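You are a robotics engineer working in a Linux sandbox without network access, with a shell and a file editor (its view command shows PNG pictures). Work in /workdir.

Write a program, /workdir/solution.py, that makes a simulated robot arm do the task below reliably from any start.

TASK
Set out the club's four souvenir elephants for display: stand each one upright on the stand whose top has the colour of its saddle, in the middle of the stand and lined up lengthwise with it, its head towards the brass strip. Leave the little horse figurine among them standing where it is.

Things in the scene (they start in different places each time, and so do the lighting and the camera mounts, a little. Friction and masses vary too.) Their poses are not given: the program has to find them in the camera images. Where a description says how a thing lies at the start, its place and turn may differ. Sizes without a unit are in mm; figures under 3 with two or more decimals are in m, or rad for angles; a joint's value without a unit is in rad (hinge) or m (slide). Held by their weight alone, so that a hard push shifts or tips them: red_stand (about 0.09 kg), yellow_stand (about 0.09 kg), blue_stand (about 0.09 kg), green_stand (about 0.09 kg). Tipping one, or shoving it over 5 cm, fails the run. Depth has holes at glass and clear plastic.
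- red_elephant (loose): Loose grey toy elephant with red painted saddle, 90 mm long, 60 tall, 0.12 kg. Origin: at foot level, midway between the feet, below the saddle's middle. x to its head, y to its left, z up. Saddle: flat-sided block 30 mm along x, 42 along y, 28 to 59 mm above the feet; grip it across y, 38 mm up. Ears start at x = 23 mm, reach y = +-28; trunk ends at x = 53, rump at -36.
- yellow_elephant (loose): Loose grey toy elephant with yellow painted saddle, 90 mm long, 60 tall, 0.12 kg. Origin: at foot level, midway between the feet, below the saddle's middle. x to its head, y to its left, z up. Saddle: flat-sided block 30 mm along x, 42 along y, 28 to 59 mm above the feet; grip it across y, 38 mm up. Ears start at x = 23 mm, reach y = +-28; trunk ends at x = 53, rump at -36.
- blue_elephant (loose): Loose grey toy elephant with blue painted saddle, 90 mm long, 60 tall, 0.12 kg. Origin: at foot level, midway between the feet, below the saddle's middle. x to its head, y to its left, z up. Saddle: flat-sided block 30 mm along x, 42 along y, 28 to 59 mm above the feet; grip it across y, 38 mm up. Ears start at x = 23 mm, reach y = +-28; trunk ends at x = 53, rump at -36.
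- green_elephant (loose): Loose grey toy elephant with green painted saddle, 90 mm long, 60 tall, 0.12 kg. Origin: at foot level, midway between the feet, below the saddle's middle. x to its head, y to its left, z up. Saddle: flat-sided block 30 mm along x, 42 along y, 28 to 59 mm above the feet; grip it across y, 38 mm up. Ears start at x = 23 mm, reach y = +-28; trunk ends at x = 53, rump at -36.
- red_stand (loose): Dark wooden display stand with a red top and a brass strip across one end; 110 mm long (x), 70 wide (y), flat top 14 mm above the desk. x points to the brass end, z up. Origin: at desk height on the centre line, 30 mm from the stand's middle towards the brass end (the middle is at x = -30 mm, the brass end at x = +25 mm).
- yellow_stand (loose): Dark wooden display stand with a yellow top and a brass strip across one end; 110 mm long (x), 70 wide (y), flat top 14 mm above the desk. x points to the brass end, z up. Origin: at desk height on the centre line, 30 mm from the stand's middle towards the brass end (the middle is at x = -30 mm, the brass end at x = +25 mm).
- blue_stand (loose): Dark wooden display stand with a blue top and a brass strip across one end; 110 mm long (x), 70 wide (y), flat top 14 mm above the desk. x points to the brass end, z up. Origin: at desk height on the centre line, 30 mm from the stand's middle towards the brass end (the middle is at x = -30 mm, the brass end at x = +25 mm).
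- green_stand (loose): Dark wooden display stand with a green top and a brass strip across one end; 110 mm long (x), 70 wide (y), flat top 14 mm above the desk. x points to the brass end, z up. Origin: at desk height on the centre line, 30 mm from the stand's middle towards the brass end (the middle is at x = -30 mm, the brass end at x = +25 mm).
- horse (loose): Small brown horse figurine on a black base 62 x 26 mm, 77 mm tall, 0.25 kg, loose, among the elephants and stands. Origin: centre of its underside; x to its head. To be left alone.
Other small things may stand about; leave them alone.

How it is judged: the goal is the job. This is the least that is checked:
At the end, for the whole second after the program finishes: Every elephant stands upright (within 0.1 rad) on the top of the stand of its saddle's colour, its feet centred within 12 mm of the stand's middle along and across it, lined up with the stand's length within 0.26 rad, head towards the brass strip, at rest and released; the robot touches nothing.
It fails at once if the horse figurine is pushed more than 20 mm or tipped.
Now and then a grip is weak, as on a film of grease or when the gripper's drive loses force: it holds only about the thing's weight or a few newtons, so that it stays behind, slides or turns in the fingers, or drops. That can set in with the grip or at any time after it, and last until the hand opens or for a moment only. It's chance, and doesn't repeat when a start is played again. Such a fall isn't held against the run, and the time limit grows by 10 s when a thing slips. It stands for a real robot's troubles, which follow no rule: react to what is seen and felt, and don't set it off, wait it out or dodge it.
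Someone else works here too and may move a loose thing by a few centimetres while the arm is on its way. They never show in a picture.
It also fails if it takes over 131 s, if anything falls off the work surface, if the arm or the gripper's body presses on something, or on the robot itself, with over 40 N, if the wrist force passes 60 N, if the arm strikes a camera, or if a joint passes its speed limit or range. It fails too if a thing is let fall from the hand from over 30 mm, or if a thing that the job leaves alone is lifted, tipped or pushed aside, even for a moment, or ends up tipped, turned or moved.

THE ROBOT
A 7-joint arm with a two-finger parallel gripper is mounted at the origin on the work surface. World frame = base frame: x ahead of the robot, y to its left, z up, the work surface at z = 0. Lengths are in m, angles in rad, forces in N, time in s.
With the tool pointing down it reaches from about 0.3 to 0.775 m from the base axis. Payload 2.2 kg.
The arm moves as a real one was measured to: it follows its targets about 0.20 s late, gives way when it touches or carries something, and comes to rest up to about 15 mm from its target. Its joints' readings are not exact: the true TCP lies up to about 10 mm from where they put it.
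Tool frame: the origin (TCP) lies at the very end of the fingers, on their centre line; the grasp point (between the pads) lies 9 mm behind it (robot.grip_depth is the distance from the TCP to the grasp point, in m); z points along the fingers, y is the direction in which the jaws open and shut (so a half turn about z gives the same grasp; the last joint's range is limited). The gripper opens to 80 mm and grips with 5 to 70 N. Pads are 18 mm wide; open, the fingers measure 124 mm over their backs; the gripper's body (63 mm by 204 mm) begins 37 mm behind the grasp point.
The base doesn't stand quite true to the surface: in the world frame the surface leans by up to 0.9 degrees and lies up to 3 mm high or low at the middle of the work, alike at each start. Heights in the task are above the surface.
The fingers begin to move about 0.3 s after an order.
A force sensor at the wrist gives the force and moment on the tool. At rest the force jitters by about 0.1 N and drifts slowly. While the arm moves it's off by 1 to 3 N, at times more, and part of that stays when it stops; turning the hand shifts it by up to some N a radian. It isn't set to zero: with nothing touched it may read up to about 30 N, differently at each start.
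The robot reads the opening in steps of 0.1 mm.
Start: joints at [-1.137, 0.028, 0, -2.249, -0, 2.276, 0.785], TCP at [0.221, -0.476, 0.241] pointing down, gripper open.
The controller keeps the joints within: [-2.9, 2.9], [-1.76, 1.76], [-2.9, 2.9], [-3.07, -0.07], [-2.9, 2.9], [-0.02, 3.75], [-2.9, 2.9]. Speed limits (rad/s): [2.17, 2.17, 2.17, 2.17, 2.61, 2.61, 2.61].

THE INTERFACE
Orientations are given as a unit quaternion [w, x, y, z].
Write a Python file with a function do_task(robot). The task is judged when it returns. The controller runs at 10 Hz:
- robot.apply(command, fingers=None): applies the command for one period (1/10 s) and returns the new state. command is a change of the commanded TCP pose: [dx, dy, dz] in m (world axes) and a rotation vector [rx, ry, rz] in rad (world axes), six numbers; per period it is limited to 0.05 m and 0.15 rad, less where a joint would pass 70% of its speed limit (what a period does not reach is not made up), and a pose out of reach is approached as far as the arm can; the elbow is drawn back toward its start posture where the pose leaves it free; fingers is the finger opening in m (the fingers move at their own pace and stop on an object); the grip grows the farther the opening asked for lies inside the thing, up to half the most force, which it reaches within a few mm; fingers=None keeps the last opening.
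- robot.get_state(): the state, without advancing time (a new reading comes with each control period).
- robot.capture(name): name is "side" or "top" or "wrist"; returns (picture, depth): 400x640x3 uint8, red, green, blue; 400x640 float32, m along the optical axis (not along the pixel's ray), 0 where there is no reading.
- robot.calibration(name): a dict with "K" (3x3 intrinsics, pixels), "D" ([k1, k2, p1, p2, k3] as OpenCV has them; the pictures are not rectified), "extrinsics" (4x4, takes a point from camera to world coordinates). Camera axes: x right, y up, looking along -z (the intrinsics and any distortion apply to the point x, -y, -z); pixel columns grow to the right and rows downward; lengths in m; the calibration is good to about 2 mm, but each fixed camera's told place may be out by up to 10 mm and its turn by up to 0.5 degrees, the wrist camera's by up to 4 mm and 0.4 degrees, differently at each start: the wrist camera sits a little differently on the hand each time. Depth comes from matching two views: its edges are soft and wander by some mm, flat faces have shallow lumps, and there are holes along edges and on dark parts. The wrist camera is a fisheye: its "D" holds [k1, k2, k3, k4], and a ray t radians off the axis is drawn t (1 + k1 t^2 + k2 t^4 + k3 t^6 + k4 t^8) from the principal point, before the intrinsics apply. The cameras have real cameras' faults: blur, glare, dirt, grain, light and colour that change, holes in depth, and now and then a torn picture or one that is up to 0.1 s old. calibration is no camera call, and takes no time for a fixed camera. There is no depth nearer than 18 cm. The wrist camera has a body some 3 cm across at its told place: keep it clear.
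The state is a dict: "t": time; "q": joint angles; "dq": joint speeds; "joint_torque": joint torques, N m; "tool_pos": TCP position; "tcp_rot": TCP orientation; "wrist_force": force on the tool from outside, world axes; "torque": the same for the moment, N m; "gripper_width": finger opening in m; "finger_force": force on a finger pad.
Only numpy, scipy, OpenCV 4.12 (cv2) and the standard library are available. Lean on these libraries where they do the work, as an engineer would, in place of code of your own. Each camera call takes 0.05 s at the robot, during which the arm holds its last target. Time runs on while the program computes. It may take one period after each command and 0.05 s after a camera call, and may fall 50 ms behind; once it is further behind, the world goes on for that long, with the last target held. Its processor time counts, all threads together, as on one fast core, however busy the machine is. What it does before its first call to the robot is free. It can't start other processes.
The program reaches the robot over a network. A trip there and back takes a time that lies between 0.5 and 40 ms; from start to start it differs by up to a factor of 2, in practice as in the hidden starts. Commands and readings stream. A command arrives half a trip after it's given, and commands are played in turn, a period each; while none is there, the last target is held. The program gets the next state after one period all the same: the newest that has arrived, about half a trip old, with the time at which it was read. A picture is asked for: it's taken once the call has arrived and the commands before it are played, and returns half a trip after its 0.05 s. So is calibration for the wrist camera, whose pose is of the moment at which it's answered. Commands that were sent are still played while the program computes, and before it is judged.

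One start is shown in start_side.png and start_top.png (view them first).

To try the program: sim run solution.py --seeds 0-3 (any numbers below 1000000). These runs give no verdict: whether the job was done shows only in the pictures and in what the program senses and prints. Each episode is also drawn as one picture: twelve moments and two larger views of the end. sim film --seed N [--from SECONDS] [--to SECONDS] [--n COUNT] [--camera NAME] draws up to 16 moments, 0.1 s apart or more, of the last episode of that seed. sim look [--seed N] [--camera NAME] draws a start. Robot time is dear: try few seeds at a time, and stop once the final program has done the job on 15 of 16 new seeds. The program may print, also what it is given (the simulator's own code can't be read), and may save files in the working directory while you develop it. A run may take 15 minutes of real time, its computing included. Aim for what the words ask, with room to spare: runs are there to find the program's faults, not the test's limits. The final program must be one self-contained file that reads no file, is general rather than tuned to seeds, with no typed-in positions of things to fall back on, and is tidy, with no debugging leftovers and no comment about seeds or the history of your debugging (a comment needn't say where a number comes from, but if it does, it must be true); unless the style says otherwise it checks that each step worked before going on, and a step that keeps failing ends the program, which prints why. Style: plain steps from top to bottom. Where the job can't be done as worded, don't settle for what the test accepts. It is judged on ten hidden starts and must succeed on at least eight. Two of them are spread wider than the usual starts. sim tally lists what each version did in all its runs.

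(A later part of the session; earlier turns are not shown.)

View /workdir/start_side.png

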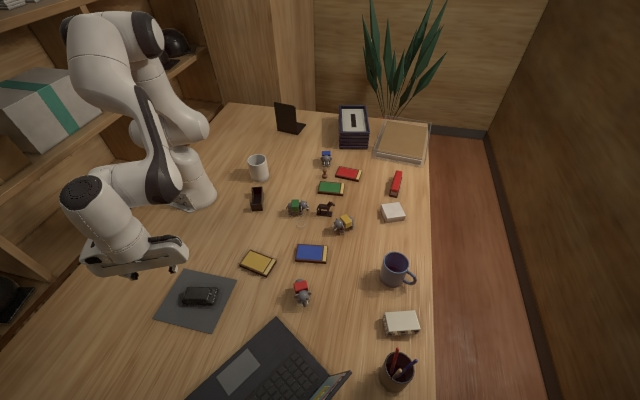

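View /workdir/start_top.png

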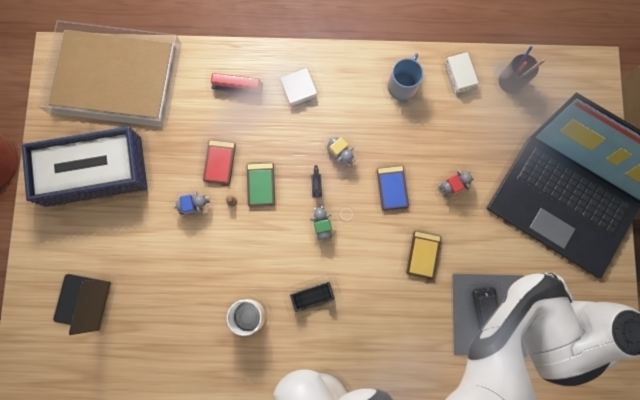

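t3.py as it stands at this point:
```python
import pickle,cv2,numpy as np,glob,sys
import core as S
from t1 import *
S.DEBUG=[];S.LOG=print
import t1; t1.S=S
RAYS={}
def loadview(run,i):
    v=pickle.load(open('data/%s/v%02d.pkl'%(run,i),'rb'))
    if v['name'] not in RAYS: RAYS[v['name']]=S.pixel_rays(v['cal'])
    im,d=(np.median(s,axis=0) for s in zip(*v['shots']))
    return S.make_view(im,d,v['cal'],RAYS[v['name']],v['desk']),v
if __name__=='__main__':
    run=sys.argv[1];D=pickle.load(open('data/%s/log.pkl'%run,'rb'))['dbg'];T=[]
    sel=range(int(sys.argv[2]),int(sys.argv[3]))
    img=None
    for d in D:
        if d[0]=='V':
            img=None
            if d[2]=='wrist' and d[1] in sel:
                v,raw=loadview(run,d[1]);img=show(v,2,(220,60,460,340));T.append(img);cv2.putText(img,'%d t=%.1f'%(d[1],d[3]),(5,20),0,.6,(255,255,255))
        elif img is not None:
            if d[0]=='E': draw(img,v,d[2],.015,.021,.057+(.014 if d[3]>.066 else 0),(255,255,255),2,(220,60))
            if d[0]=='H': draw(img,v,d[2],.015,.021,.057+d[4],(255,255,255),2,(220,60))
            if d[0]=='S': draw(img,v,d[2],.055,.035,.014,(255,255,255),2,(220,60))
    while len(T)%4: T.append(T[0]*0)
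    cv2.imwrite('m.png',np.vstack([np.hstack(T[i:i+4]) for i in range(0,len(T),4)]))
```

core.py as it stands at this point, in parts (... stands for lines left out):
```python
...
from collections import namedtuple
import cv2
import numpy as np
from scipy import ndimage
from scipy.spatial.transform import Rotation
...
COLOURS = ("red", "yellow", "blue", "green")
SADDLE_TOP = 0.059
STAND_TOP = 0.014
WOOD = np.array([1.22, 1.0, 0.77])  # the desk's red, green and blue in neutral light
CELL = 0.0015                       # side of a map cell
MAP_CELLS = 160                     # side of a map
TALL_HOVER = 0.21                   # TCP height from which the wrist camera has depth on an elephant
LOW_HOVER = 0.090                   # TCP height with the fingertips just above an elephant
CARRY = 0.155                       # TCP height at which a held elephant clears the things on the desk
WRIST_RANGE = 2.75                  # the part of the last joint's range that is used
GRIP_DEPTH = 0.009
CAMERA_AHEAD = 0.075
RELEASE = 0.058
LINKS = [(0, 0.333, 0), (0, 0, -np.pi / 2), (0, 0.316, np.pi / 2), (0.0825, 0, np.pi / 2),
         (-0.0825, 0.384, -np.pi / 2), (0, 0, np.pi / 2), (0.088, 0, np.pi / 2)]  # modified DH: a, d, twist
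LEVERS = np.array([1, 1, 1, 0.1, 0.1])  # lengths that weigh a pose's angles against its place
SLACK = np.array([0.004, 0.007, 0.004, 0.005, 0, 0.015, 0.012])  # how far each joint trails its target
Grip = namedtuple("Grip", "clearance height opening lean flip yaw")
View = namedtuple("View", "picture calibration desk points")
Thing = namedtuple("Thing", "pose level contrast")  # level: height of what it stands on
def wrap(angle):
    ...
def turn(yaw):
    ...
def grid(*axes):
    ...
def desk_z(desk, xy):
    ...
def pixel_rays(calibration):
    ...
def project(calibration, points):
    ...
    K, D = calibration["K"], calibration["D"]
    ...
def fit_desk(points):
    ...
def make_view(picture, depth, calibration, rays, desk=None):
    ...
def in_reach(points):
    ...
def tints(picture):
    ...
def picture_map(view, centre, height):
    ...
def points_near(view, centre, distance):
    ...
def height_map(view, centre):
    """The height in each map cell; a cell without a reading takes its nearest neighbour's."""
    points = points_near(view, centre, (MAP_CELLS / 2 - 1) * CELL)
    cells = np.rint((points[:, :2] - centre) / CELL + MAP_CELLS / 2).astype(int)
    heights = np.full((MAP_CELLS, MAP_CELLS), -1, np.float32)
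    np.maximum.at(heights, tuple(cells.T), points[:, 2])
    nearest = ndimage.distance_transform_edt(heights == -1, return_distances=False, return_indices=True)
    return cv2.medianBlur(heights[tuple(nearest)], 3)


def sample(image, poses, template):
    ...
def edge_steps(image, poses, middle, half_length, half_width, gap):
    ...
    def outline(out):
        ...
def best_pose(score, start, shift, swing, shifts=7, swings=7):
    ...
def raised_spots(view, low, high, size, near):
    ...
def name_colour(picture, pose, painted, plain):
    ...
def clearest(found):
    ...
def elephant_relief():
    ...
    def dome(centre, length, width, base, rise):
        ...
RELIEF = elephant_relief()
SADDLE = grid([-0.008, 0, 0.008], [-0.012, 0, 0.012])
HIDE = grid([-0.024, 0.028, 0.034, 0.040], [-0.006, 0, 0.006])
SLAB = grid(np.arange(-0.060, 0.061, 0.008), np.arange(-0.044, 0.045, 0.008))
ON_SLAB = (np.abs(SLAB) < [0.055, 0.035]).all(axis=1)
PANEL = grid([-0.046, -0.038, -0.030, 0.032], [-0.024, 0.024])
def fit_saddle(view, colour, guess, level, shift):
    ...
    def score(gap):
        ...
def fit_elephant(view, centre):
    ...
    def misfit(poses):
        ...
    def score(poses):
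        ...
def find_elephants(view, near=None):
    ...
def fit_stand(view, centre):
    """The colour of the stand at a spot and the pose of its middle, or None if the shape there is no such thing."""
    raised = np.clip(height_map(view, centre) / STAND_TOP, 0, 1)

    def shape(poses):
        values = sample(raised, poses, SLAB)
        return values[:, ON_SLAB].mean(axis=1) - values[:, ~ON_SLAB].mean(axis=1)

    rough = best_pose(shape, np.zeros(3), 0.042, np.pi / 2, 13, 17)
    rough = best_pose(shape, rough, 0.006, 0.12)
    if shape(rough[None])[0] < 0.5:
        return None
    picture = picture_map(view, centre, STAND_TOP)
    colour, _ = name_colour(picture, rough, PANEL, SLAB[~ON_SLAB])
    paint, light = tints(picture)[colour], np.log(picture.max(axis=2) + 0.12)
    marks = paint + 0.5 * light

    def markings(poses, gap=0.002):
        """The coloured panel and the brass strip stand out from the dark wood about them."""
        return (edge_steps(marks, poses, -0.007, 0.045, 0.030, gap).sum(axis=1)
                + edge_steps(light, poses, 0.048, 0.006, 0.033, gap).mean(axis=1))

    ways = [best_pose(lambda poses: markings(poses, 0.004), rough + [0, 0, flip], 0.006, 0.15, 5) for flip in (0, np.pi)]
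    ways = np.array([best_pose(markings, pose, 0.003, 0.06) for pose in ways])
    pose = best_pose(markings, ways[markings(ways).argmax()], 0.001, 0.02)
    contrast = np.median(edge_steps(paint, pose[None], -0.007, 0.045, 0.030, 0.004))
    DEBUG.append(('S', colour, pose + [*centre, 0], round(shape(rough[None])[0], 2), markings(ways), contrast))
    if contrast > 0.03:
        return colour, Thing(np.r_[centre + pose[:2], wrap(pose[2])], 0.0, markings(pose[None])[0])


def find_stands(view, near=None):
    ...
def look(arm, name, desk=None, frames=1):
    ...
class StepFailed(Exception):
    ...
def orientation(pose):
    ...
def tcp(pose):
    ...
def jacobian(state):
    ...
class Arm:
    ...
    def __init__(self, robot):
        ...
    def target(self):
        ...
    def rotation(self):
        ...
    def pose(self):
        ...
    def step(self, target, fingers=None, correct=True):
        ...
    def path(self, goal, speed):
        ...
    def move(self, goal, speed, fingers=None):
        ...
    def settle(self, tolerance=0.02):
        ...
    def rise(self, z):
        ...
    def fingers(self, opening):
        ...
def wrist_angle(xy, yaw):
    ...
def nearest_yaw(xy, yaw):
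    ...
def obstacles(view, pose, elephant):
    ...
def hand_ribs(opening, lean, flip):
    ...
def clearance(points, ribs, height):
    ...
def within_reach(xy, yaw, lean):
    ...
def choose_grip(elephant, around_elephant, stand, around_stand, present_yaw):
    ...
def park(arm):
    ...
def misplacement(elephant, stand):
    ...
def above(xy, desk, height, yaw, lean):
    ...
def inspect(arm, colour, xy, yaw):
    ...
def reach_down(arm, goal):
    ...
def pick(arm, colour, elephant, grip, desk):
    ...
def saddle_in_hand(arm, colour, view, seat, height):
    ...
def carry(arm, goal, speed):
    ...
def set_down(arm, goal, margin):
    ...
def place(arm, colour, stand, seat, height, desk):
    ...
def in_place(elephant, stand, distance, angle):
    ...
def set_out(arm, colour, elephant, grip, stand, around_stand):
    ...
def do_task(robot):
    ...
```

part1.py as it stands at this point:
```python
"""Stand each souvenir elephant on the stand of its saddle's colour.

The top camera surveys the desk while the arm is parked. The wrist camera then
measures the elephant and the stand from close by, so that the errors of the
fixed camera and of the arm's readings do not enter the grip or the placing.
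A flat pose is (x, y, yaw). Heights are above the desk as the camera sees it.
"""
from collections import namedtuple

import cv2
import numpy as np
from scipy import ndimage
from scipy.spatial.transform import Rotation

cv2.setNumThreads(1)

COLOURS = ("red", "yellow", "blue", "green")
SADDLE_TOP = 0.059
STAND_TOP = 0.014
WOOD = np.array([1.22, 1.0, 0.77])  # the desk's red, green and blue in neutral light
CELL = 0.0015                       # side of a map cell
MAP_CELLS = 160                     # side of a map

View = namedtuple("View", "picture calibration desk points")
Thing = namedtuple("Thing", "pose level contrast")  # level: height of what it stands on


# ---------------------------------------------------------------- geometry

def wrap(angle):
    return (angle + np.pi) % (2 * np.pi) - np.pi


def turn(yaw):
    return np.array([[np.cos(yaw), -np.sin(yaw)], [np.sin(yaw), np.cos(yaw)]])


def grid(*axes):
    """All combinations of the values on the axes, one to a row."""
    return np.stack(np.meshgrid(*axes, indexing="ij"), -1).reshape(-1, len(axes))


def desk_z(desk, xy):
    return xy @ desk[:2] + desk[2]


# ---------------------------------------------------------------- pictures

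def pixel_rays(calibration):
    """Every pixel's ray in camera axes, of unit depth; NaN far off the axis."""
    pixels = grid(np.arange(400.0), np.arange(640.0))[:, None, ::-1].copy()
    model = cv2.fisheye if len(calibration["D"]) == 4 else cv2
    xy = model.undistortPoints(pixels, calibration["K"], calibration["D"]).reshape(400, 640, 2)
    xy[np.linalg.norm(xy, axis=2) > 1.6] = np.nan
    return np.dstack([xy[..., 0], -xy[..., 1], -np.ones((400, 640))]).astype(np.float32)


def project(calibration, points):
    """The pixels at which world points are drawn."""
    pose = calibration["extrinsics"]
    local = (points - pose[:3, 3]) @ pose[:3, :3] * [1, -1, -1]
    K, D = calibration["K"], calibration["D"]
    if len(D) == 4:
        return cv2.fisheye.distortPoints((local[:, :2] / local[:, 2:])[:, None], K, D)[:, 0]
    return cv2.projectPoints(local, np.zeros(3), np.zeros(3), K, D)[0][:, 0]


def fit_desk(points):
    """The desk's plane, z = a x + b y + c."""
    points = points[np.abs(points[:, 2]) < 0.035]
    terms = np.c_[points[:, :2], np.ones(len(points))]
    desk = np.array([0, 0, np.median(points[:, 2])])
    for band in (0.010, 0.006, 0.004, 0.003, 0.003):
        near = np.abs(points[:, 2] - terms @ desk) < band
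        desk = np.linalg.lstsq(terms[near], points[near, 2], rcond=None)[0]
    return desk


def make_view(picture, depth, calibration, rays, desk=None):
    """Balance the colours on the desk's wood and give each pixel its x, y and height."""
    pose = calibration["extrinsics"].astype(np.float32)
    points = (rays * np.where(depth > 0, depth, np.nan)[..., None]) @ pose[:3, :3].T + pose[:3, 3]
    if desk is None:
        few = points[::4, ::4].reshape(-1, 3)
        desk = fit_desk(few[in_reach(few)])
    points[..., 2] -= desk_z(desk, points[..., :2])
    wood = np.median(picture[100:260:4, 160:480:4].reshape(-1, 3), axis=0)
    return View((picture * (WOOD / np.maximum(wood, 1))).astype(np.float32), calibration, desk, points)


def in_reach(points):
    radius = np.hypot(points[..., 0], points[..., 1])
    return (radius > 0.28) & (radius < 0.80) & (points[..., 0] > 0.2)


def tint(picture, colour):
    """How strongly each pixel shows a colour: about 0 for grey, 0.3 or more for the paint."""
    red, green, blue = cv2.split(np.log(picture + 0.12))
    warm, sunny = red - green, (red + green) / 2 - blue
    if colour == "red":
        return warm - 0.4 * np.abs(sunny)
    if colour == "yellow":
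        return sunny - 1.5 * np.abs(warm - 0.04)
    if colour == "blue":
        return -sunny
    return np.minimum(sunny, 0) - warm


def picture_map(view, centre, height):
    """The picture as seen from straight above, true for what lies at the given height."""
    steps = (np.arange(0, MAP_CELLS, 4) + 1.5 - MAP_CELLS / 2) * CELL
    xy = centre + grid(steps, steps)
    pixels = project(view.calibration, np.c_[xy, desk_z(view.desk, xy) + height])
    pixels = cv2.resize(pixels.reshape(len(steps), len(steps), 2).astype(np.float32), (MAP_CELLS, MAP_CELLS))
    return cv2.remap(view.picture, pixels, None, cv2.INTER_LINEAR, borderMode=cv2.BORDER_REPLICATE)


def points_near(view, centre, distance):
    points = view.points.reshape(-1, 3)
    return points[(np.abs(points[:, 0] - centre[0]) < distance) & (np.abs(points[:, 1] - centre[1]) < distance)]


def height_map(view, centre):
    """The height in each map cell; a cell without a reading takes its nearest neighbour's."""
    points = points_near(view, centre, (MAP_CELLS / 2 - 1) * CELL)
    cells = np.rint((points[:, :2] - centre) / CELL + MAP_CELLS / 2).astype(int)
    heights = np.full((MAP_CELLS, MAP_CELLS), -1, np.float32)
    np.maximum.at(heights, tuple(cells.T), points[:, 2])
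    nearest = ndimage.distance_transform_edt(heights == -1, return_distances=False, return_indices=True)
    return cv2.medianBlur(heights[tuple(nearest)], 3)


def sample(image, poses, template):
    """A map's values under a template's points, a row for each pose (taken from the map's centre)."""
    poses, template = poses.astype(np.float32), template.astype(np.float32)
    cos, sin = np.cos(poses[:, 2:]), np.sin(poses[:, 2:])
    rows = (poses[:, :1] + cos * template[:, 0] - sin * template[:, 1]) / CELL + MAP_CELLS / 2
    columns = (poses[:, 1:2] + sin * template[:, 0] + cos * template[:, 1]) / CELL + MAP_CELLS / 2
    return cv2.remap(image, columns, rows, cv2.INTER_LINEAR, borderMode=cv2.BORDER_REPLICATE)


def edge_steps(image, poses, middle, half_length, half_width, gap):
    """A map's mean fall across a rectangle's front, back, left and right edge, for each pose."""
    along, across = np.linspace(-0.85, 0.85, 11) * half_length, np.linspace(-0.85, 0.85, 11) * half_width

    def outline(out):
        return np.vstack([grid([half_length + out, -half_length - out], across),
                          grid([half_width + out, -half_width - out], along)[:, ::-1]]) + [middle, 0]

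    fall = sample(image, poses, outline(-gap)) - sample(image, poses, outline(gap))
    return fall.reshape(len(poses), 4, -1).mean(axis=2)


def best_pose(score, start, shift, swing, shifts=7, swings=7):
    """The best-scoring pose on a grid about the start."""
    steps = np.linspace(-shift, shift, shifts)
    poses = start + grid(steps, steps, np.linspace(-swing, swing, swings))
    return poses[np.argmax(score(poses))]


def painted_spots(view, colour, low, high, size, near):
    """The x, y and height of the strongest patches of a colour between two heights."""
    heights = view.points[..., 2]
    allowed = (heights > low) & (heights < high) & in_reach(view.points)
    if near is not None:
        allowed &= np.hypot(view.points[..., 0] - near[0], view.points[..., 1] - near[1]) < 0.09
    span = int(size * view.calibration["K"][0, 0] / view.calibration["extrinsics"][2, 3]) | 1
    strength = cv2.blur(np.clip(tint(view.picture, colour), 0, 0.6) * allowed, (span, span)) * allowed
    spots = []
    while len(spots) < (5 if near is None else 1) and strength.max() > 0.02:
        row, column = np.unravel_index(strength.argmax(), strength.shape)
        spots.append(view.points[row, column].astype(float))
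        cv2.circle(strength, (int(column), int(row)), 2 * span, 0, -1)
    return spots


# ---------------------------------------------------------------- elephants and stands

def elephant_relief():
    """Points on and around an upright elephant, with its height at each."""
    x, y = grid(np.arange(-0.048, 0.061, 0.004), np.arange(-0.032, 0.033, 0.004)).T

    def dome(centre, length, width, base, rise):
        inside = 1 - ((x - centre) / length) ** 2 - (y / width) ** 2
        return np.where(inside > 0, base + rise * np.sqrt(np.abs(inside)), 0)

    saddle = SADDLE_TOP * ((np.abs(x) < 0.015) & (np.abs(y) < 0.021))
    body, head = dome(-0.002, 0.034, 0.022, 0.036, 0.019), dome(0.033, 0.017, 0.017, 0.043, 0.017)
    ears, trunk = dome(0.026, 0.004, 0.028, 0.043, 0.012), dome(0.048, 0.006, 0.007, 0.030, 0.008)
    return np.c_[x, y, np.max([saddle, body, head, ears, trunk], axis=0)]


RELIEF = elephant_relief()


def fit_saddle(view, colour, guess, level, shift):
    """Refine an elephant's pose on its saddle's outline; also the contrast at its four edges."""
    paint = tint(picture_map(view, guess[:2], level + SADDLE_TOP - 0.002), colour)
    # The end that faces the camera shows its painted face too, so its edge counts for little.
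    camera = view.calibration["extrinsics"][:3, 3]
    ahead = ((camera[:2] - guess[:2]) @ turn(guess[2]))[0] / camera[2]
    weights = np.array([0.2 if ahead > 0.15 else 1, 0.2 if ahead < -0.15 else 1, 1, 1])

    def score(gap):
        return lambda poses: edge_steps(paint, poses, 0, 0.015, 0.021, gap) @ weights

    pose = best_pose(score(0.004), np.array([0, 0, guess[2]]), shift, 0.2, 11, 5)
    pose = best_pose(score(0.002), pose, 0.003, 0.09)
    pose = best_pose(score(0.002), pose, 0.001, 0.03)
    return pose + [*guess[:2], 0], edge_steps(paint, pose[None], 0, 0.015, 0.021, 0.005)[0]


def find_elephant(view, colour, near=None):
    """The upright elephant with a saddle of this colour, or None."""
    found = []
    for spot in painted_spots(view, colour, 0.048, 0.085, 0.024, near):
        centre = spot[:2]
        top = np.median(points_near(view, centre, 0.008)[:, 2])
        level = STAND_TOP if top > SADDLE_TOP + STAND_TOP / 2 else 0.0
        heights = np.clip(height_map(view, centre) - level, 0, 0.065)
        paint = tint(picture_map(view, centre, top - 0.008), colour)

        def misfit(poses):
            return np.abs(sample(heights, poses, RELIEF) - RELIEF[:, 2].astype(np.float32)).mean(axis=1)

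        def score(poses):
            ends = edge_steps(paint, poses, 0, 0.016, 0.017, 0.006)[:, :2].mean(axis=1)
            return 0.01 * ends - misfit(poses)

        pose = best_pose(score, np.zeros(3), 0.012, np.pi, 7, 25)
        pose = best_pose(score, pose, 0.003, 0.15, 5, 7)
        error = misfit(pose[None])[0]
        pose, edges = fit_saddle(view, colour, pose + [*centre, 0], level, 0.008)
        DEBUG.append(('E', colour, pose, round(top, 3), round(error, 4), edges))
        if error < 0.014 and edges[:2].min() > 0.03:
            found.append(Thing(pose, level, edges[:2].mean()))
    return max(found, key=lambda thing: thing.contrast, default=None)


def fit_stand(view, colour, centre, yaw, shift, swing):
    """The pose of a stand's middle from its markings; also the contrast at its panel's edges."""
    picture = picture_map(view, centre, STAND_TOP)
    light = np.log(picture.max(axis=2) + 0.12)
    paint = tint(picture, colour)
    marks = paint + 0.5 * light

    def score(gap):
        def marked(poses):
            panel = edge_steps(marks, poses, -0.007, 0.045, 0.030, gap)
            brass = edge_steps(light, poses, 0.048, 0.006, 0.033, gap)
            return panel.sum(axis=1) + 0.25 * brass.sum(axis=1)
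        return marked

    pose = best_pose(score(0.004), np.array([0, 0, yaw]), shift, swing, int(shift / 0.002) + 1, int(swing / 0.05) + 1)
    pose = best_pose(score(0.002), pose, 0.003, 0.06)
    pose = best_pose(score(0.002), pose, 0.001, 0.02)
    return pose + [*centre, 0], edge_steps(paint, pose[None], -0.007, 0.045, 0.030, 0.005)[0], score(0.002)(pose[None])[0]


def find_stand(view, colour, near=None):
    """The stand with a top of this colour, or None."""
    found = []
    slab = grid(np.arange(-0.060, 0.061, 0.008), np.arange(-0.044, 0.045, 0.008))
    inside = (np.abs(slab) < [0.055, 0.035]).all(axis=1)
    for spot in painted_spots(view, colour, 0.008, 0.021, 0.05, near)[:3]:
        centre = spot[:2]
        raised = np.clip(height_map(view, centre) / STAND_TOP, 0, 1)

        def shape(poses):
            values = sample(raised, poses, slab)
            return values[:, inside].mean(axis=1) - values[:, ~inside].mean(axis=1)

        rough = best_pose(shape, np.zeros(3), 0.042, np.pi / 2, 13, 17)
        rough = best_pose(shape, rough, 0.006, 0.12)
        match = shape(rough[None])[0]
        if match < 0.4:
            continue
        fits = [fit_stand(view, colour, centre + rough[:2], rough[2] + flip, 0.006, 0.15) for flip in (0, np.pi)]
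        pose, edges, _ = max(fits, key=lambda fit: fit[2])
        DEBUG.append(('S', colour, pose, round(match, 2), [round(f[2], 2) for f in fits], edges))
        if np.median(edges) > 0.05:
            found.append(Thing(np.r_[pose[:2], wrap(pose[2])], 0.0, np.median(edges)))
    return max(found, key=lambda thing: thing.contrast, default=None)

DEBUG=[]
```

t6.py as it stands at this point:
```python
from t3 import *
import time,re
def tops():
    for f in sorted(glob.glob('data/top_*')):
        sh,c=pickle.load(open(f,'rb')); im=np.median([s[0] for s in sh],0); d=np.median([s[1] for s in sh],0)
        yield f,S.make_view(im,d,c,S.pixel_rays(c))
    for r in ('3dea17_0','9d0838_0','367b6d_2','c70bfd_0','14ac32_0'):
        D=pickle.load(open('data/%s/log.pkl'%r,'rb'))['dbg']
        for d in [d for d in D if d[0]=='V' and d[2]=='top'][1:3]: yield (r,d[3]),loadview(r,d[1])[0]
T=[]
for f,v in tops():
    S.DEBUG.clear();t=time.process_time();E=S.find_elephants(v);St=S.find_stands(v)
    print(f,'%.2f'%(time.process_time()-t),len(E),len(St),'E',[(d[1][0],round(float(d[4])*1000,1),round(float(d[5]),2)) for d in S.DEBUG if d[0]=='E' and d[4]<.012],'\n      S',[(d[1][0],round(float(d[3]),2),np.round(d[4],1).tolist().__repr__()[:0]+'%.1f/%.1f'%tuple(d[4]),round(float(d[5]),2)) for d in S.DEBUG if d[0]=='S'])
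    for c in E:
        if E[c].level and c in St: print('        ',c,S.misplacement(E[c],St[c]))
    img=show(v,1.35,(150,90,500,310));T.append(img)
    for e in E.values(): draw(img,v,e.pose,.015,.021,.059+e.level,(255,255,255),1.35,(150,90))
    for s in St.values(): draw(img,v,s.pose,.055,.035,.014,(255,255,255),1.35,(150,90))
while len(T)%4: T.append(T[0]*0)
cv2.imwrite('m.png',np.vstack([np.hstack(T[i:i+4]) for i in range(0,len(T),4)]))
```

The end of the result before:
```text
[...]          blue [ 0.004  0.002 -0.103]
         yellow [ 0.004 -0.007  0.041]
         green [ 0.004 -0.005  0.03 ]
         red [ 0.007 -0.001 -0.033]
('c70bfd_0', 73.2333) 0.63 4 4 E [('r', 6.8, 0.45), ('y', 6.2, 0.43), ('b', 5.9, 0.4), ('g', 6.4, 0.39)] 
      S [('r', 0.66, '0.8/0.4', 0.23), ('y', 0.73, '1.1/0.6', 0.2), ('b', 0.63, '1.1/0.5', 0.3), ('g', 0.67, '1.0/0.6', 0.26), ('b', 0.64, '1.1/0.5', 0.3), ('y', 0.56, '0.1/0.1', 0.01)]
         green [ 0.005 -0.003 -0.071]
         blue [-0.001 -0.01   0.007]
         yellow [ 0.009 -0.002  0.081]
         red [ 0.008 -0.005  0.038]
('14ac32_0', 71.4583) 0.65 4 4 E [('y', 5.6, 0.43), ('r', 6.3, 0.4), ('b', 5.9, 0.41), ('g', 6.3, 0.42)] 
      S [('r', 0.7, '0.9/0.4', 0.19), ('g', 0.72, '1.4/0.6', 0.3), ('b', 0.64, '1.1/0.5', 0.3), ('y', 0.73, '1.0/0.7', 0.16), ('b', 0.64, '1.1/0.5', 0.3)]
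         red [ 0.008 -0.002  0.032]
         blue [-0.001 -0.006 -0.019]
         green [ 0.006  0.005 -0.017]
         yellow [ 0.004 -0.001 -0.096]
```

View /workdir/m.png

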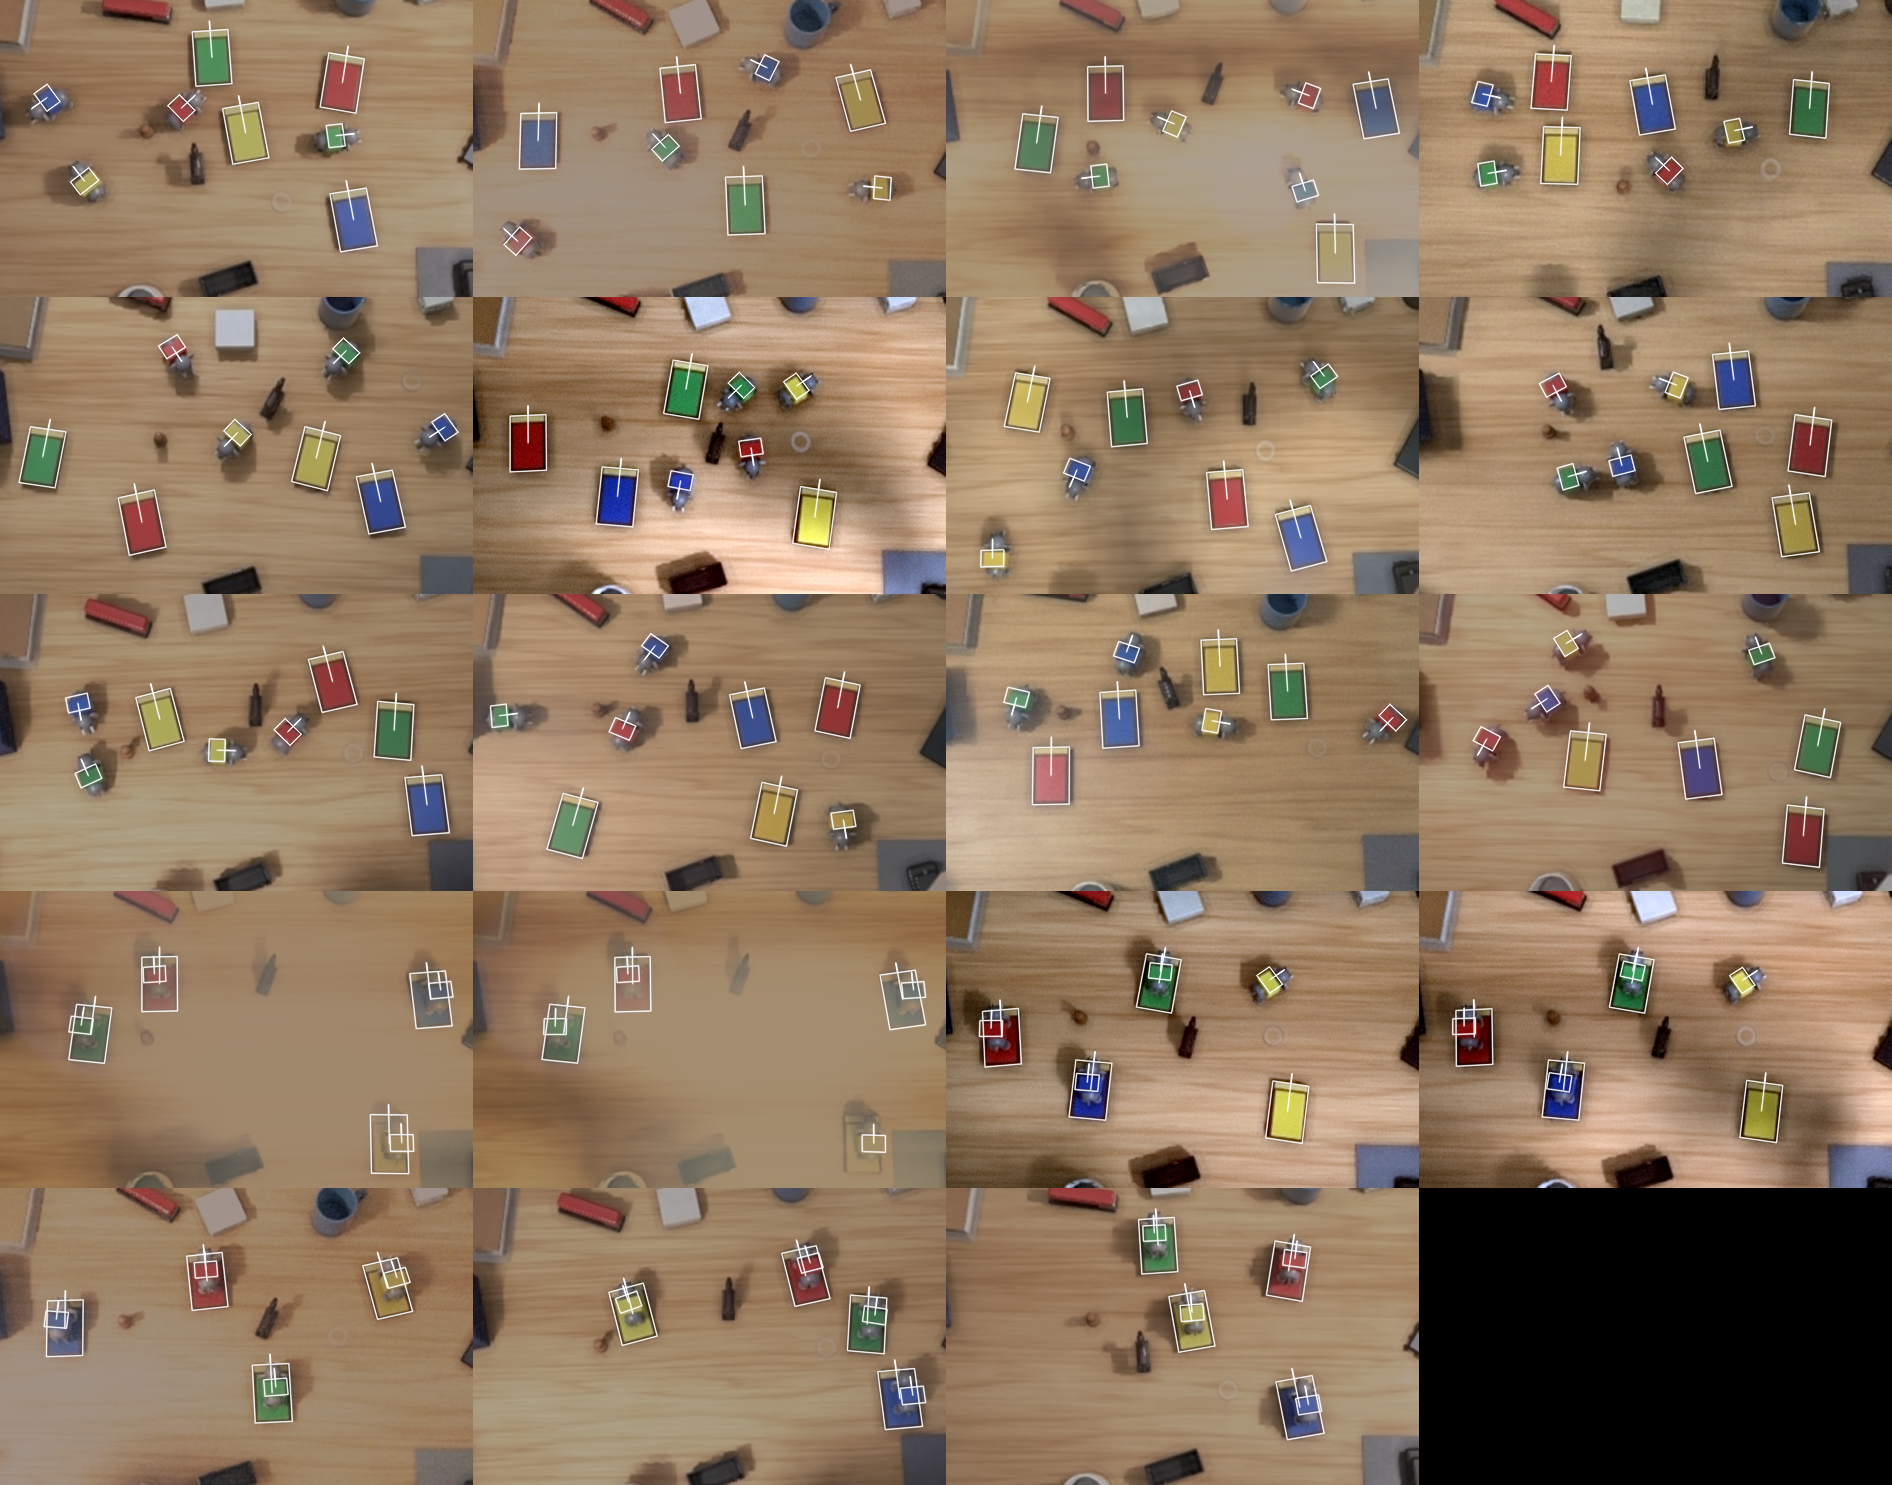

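```bash
cd /workdir; python3 - <<'E'
s=open('core.py').read()
s=s.replace('''    """The height in each map cell; a cell without a reading takes its nearest neighbour's."""''','''    """The height in each map cell. Small gaps take the nearest reading, hidden ground the lowest one about."""''')
s=s.replace('''    nearest = ndimage.distance_transform_edt(heights == -1, return_distances=False, return_indices=True)
    return cv2.medianBlur(heights[tuple(nearest)], 3)''','''    gap, nearest = ndimage.distance_transform_edt(heights == -1, return_indices=True)
    heights = cv2.medianBlur(heights[tuple(nearest)], 3)
    return np.where(gap > 1.5, ndimage.minimum_filter(heights, 9), heights)''')
s=s.replace("    colour, _ = name_colour(picture, rough, PANEL, SLAB[~ON_SLAB])\n","    colour, contrast = name_colour(picture, rough, PANEL, SLAB[~ON_SLAB])\n")
s=s.replace("    contrast = np.median(edge_steps(paint, pose[None], -0.007, 0.045, 0.030, 0.004))\n","")
s=s.replace("    if contrast > 0.03:\n        return colour, Thing(np.r_[centre","    if contrast > 0.02 and markings(pose[None])[0] > 0.12:\n        return colour, Thing(np.r_[centre")
s=s.replace("shape(rough[None])[0] < 0.5:","shape(rough[None])[0] < 0.53:")
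s=s.replace("    paint, light = tints(picture)[colour], np.log(picture.max(axis=2) + 0.12)\n    marks = paint + 0.5 * light","    light = np.log(picture.max(axis=2) + 0.12)\n    marks = tints(picture)[colour] + 0.5 * light")
open('core.py','w').write(s)
E
OMP_NUM_THREADS=1 python3 t6.py | tail -42 | cut -c1-220
cat > t7.py <<'E'
from t3 import *
import time
for r in ('3dea17_0','9d0838_0','367b6d_2','c70bfd_0','14ac32_0'):
    D=pickle.load(open('data/%s/log.pkl'%r,'rb'))['dbg'];print(r)
    for i,d in enumerate(D):
        if d[0]=='V' and d[2]=='wrist' and D[i+1][0]=='E' and D[i+1][4]<.009:
            v,raw=loadview(r,d[1]);c=D[i+1][1];t=time.process_time();S.DEBUG.clear()
            e=S.find_elephants(v,raw['pose'][:2]).get(c);t=time.process_time()-t
            if e is None: print('none',c,d);continue
            if e.level:
                s=S.find_stands(v,e.pose).get(c);print('  on ',c,s and S.misplacement(e,s)*[1000,1000,1],'%.2f'%t)
            else:
                v2,_=loadview(r,d[1]+1)
                if _['name']=='top':continue
                p,ed=S.fit_saddle(v2,c,e.pose,0,.01);print('  low',c,S.misplacement(e,S.Thing(p,0,0))*[1000,1000,1],[round(float(x[4]),4) for x in S.DEBUG if x[1]==c][:1],'%.2f'%t)
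E
OMP_NUM_THREADS=1 python3 t7.py
```

```text
data/top_fbaf90.pkl 1.19 4 4 E [('r', 6.5, 0.32), ('b', 6.9, 0.34), ('y', 7.3, 0.43), ('g', 6.7, 0.38)] 
      S [('y', 0.7, '1.1/0.7', 0.24), ('b', 0.75, '1.3/0.6', 0.54), ('g', 0.74, '1.5/0.8', 0.39), ('r', 0.67, '1.2/0.5', 0.37), ('y', 0.71, '1.1/0.7', 0.25), ('r', 0.68, '1.2/0.5', 0.36), ('g', 0.74, '1.5/0.8', 0.39), ('
('3dea17_0', 78.875) 0.95 4 4 E [('r', 6.1, 0.21), ('y', 6.0, 0.08), ('g', 6.0, 0.2), ('b', 6.3, 0.23), ('b', 11.9, 0.04)] 
      S [('y', 0.72, '0.3/0.1', 0.07), ('r', 0.69, '0.2/0.1', 0.08), ('g', 0.65, '0.3/0.1', 0.19), ('y', 0.71, '0.3/0.1', 0.09), ('b', 0.61, '0.3/0.1', 0.2)]
         yellow [ 0.001 -0.01   0.013]
         green [0.005 0.006 0.016]
         red [0.004 0.003 0.043]
         blue [ 0.001 -0.006 -0.006]
('3dea17_0', 84.5) 1.04 4 4 E [('y', 6.2, 0.06), ('r', 6.6, 0.19), ('g', 6.1, 0.2), ('b', 7.2, 0.06), ('b', 11.8, 0.05)] 
      S [('y', 0.72, '0.2/0.1', 0.05), ('g', 0.67, '0.3/0.2', 0.2), ('r', 0.66, '0.2/0.1', 0.07), ('b', 0.64, '0.2/0.1', 0.14), ('y', 0.72, '0.2/0.1', 0.05)]
         yellow [ 0.001 -0.009 -0.013]
         blue [ 0.019 -0.007  3.035]
         red [0.006 0.002 0.033]
         green [0.002 0.004 0.05 ]
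('9d0838_0', 56.8667) 0.85 4 4 E [('b', 6.4, 0.78), ('r', 6.5, 0.86), ('y', 6.8, 0.62), ('g', 6.8, 0.76)] 
      S [('y', 0.79, '1.8/1.3', 0.46), ('y', 0.8, '1.8/1.3', 0.45), ('g', 0.68, '2.4/1.4', 0.65), ('r', 0.7, '1.3/0.6', 0.66), ('b', 0.72, '2.3/1.4', 0.92)]
         green [ 0.008 -0.001  0.03 ]
         blue [ 0.008 -0.     0.047]
         red [ 0.007  0.006 -0.11 ]
('9d0838_0', 67.9667) 0.71 4 4 E [('g', 6.4, 0.78), ('r', 6.3, 0.83), ('b', 6.0, 0.81), ('y', 6.6, 0.64)] 
      S [('y', 0.79, '2.9/2.0', 0.47), ('y', 0.79, '2.9/2.0', 0.46), ('r', 0.68, '1.5/0.6', 0.68), ('g', 0.65, '2.7/1.5', 0.72), ('b', 0.73, '2.3/1.4', 0.94)]
         green [ 0.008 -0.001  0.016]
         blue [0.007 0.001 0.007]
         red [ 0.009  0.004 -0.043]
('367b6d_2', 94.475) 0.92 4 4 E [('r', 5.8, 0.39), ('y', 6.3, 0.34), ('g', 5.7, 0.38), ('b', 6.9, 0.3)] 
      S [('r', 0.68, '0.7/0.3', 0.29), ('g', 0.78, '1.0/0.5', 0.38), ('y', 0.67, '0.8/0.5', 0.21), ('b', 0.75, '0.6/0.3', 0.33), ('y', 0.67, '0.8/0.5', 0.21)]
         blue [ 0.003  0.002 -0.103]
         yellow [ 0.003 -0.007  0.041]
         green [ 0.003 -0.003  0.03 ]
         red [ 0.007 -0.001 -0.033]
('c70bfd_0', 73.2333) 0.92 4 4 E [('r', 6.7, 0.48), ('y', 6.4, 0.44), ('b', 5.4, 0.42), ('g', 6.3, 0.39)] 
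      S [('r', 0.66, '0.8/0.4', 0.35), ('y', 0.74, '1.1/0.6', 0.33), ('b', 0.65, '1.1/0.5', 0.59), ('g', 0.69, '1.0/0.6', 0.39), ('b', 0.65, '1.1/0.5', 0.57), ('y', 0.54, '0.1/0.1', 0.03)]
         green [ 0.005 -0.003 -0.038]
         blue [ 0.    -0.009 -0.053]
         yellow [ 0.008 -0.003  0.051]
         red [ 0.006 -0.004  0.068]
('14ac32_0', 71.4583) 0.74 4 4 E [('y', 5.6, 0.43), ('r', 6.2, 0.4), ('b', 5.8, 0.41), ('g', 6.0, 0.42)] 
      S [('r', 0.7, '0.9/0.4', 0.27), ('g', 0.73, '1.4/0.6', 0.46), ('b', 0.64, '1.1/0.5', 0.56), ('y', 0.74, '1.0/0.7', 0.33), ('b', 0.65, '1.1/0.5', 0.54)]
         red [ 0.008 -0.002  0.046]
         blue [-0.001 -0.006 -0.019]
         green [ 0.005  0.005 -0.02 ]
         yellow [ 0.004 -0.001 -0.093]
3dea17_0
  low red [-7.586 -2.563 -0.06 ] [0.0045] 0.16
  on  red [-1.381 -1.422  0.057] 0.18
  low blue [-3.978 -4.504  0.02 ] [0.0038] 0.12
  on  blue [-1.263 -2.191  0.   ] 0.13
  on  blue [-2.031 -2.135  0.008] 0.13
  low yellow [-1.414 -2.729 -0.02 ] [0.0039] 0.18
  on  yellow [-2.073 -3.963 -0.007] 0.13
  low green [-5.46  -4.997  0.05 ] [0.0044] 0.12
  low green [-4.246 -0.864  0.   ] [0.0038] 0.13
  on  green [-0.126  1.923  0.043] 0.09
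9d0838_0
  low blue [ 2.112 -1.148 -0.06 ] [0.0051] 0.17
  on  blue [ 5.899 -2.743 -0.033] 0.09
  low green [ 1.483 -1.832  0.03 ] [0.0046] 0.16
  on  green [ 2.576 -1.6   -0.014] 0.13
  low red [ 1.697  0.098 -0.05 ] [0.0044] 0.12
  on  red [2.315 0.316 0.017] 0.13
  low yellow [1.677 1.277 0.03 ] [0.0048] 0.10
  low yellow [ 2.428  1.153 -0.01 ] [0.0045] 0.10
  low yellow [ 3.242  0.614 -0.03 ] [0.0049] 0.09
  low yellow [-2.416 -1.177  0.   ] [0.004] 0.14
  on  yellow [-3.654 -2.264 -0.05 ] 0.15
367b6d_2
  low red [-0.593 -1.368 -0.05 ] [0.0044] 0.14
  on  red [ 0.071 -0.489 -0.006] 0.20
  low yellow [-6.676 -0.933 -0.01 ] [0.0039] 0.15
  on  yellow [-1.374 -3.232  0.028] 0.15
  low green [-1.368 -1.008  0.01 ] [0.0043] 0.14
  on  green [-0.168 -1.817 -0.01 ] 0.14
  on  green [-0.537 -1.321 -0.007] 0.10
  low blue [-4.559 -3.415  0.   ] [0.0042] 0.20
  low blue [-4.592 -2.088  0.01 ] [0.0041] 0.17
  on  blue [-0.984 -1.338 -0.157] 0.13
  on  blue [-1.118 -1.493 -0.15 ] 0.13
c70bfd_0
  low yellow [ 1.252  2.052 -0.08 ] [0.0044] 0.13
  on  yellow [ 3.492 -2.325  0.014] 0.13
  low blue [-4.183  1.131  0.02 ] [0.0044] 0.12
  on  blue [-0.926 -2.596 -0.007] 0.14
  on  blue [-1.354 -3.193 -0.01 ] 0.10
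  low green [ 0.251 -4.02   0.01 ] [0.0039] 0.09
  on  green [-0.879 -1.184 -0.014] 0.18
  low red [ 0.363 -1.909  0.01 ] [0.0036] 0.20
  on  red [-0.435  0.131 -0.019] 0.09
14ac32_0
  low green [ 1.147  0.828 -0.01 ] [0.0037] 0.09
  on  green [0.213 3.745 0.01 ] 0.12
  low yellow [-0.807  1.113 -0.04 ] [0.0042] 0.09
  on  yellow [-0.947 -0.118 -0.002] 0.16
  low red [-0.485  1.882  0.   ] [0.0037] 0.15
  on  red [-0.925  0.711 -0.011] 0.08
  low blue [-3.154 -1.353  0.03 ] [0.0042] 0.10
  on  blue [-3.015 -3.257 -0.002] 0.15
  on  blue [-2.086 -3.114  0.004] 0.15
```

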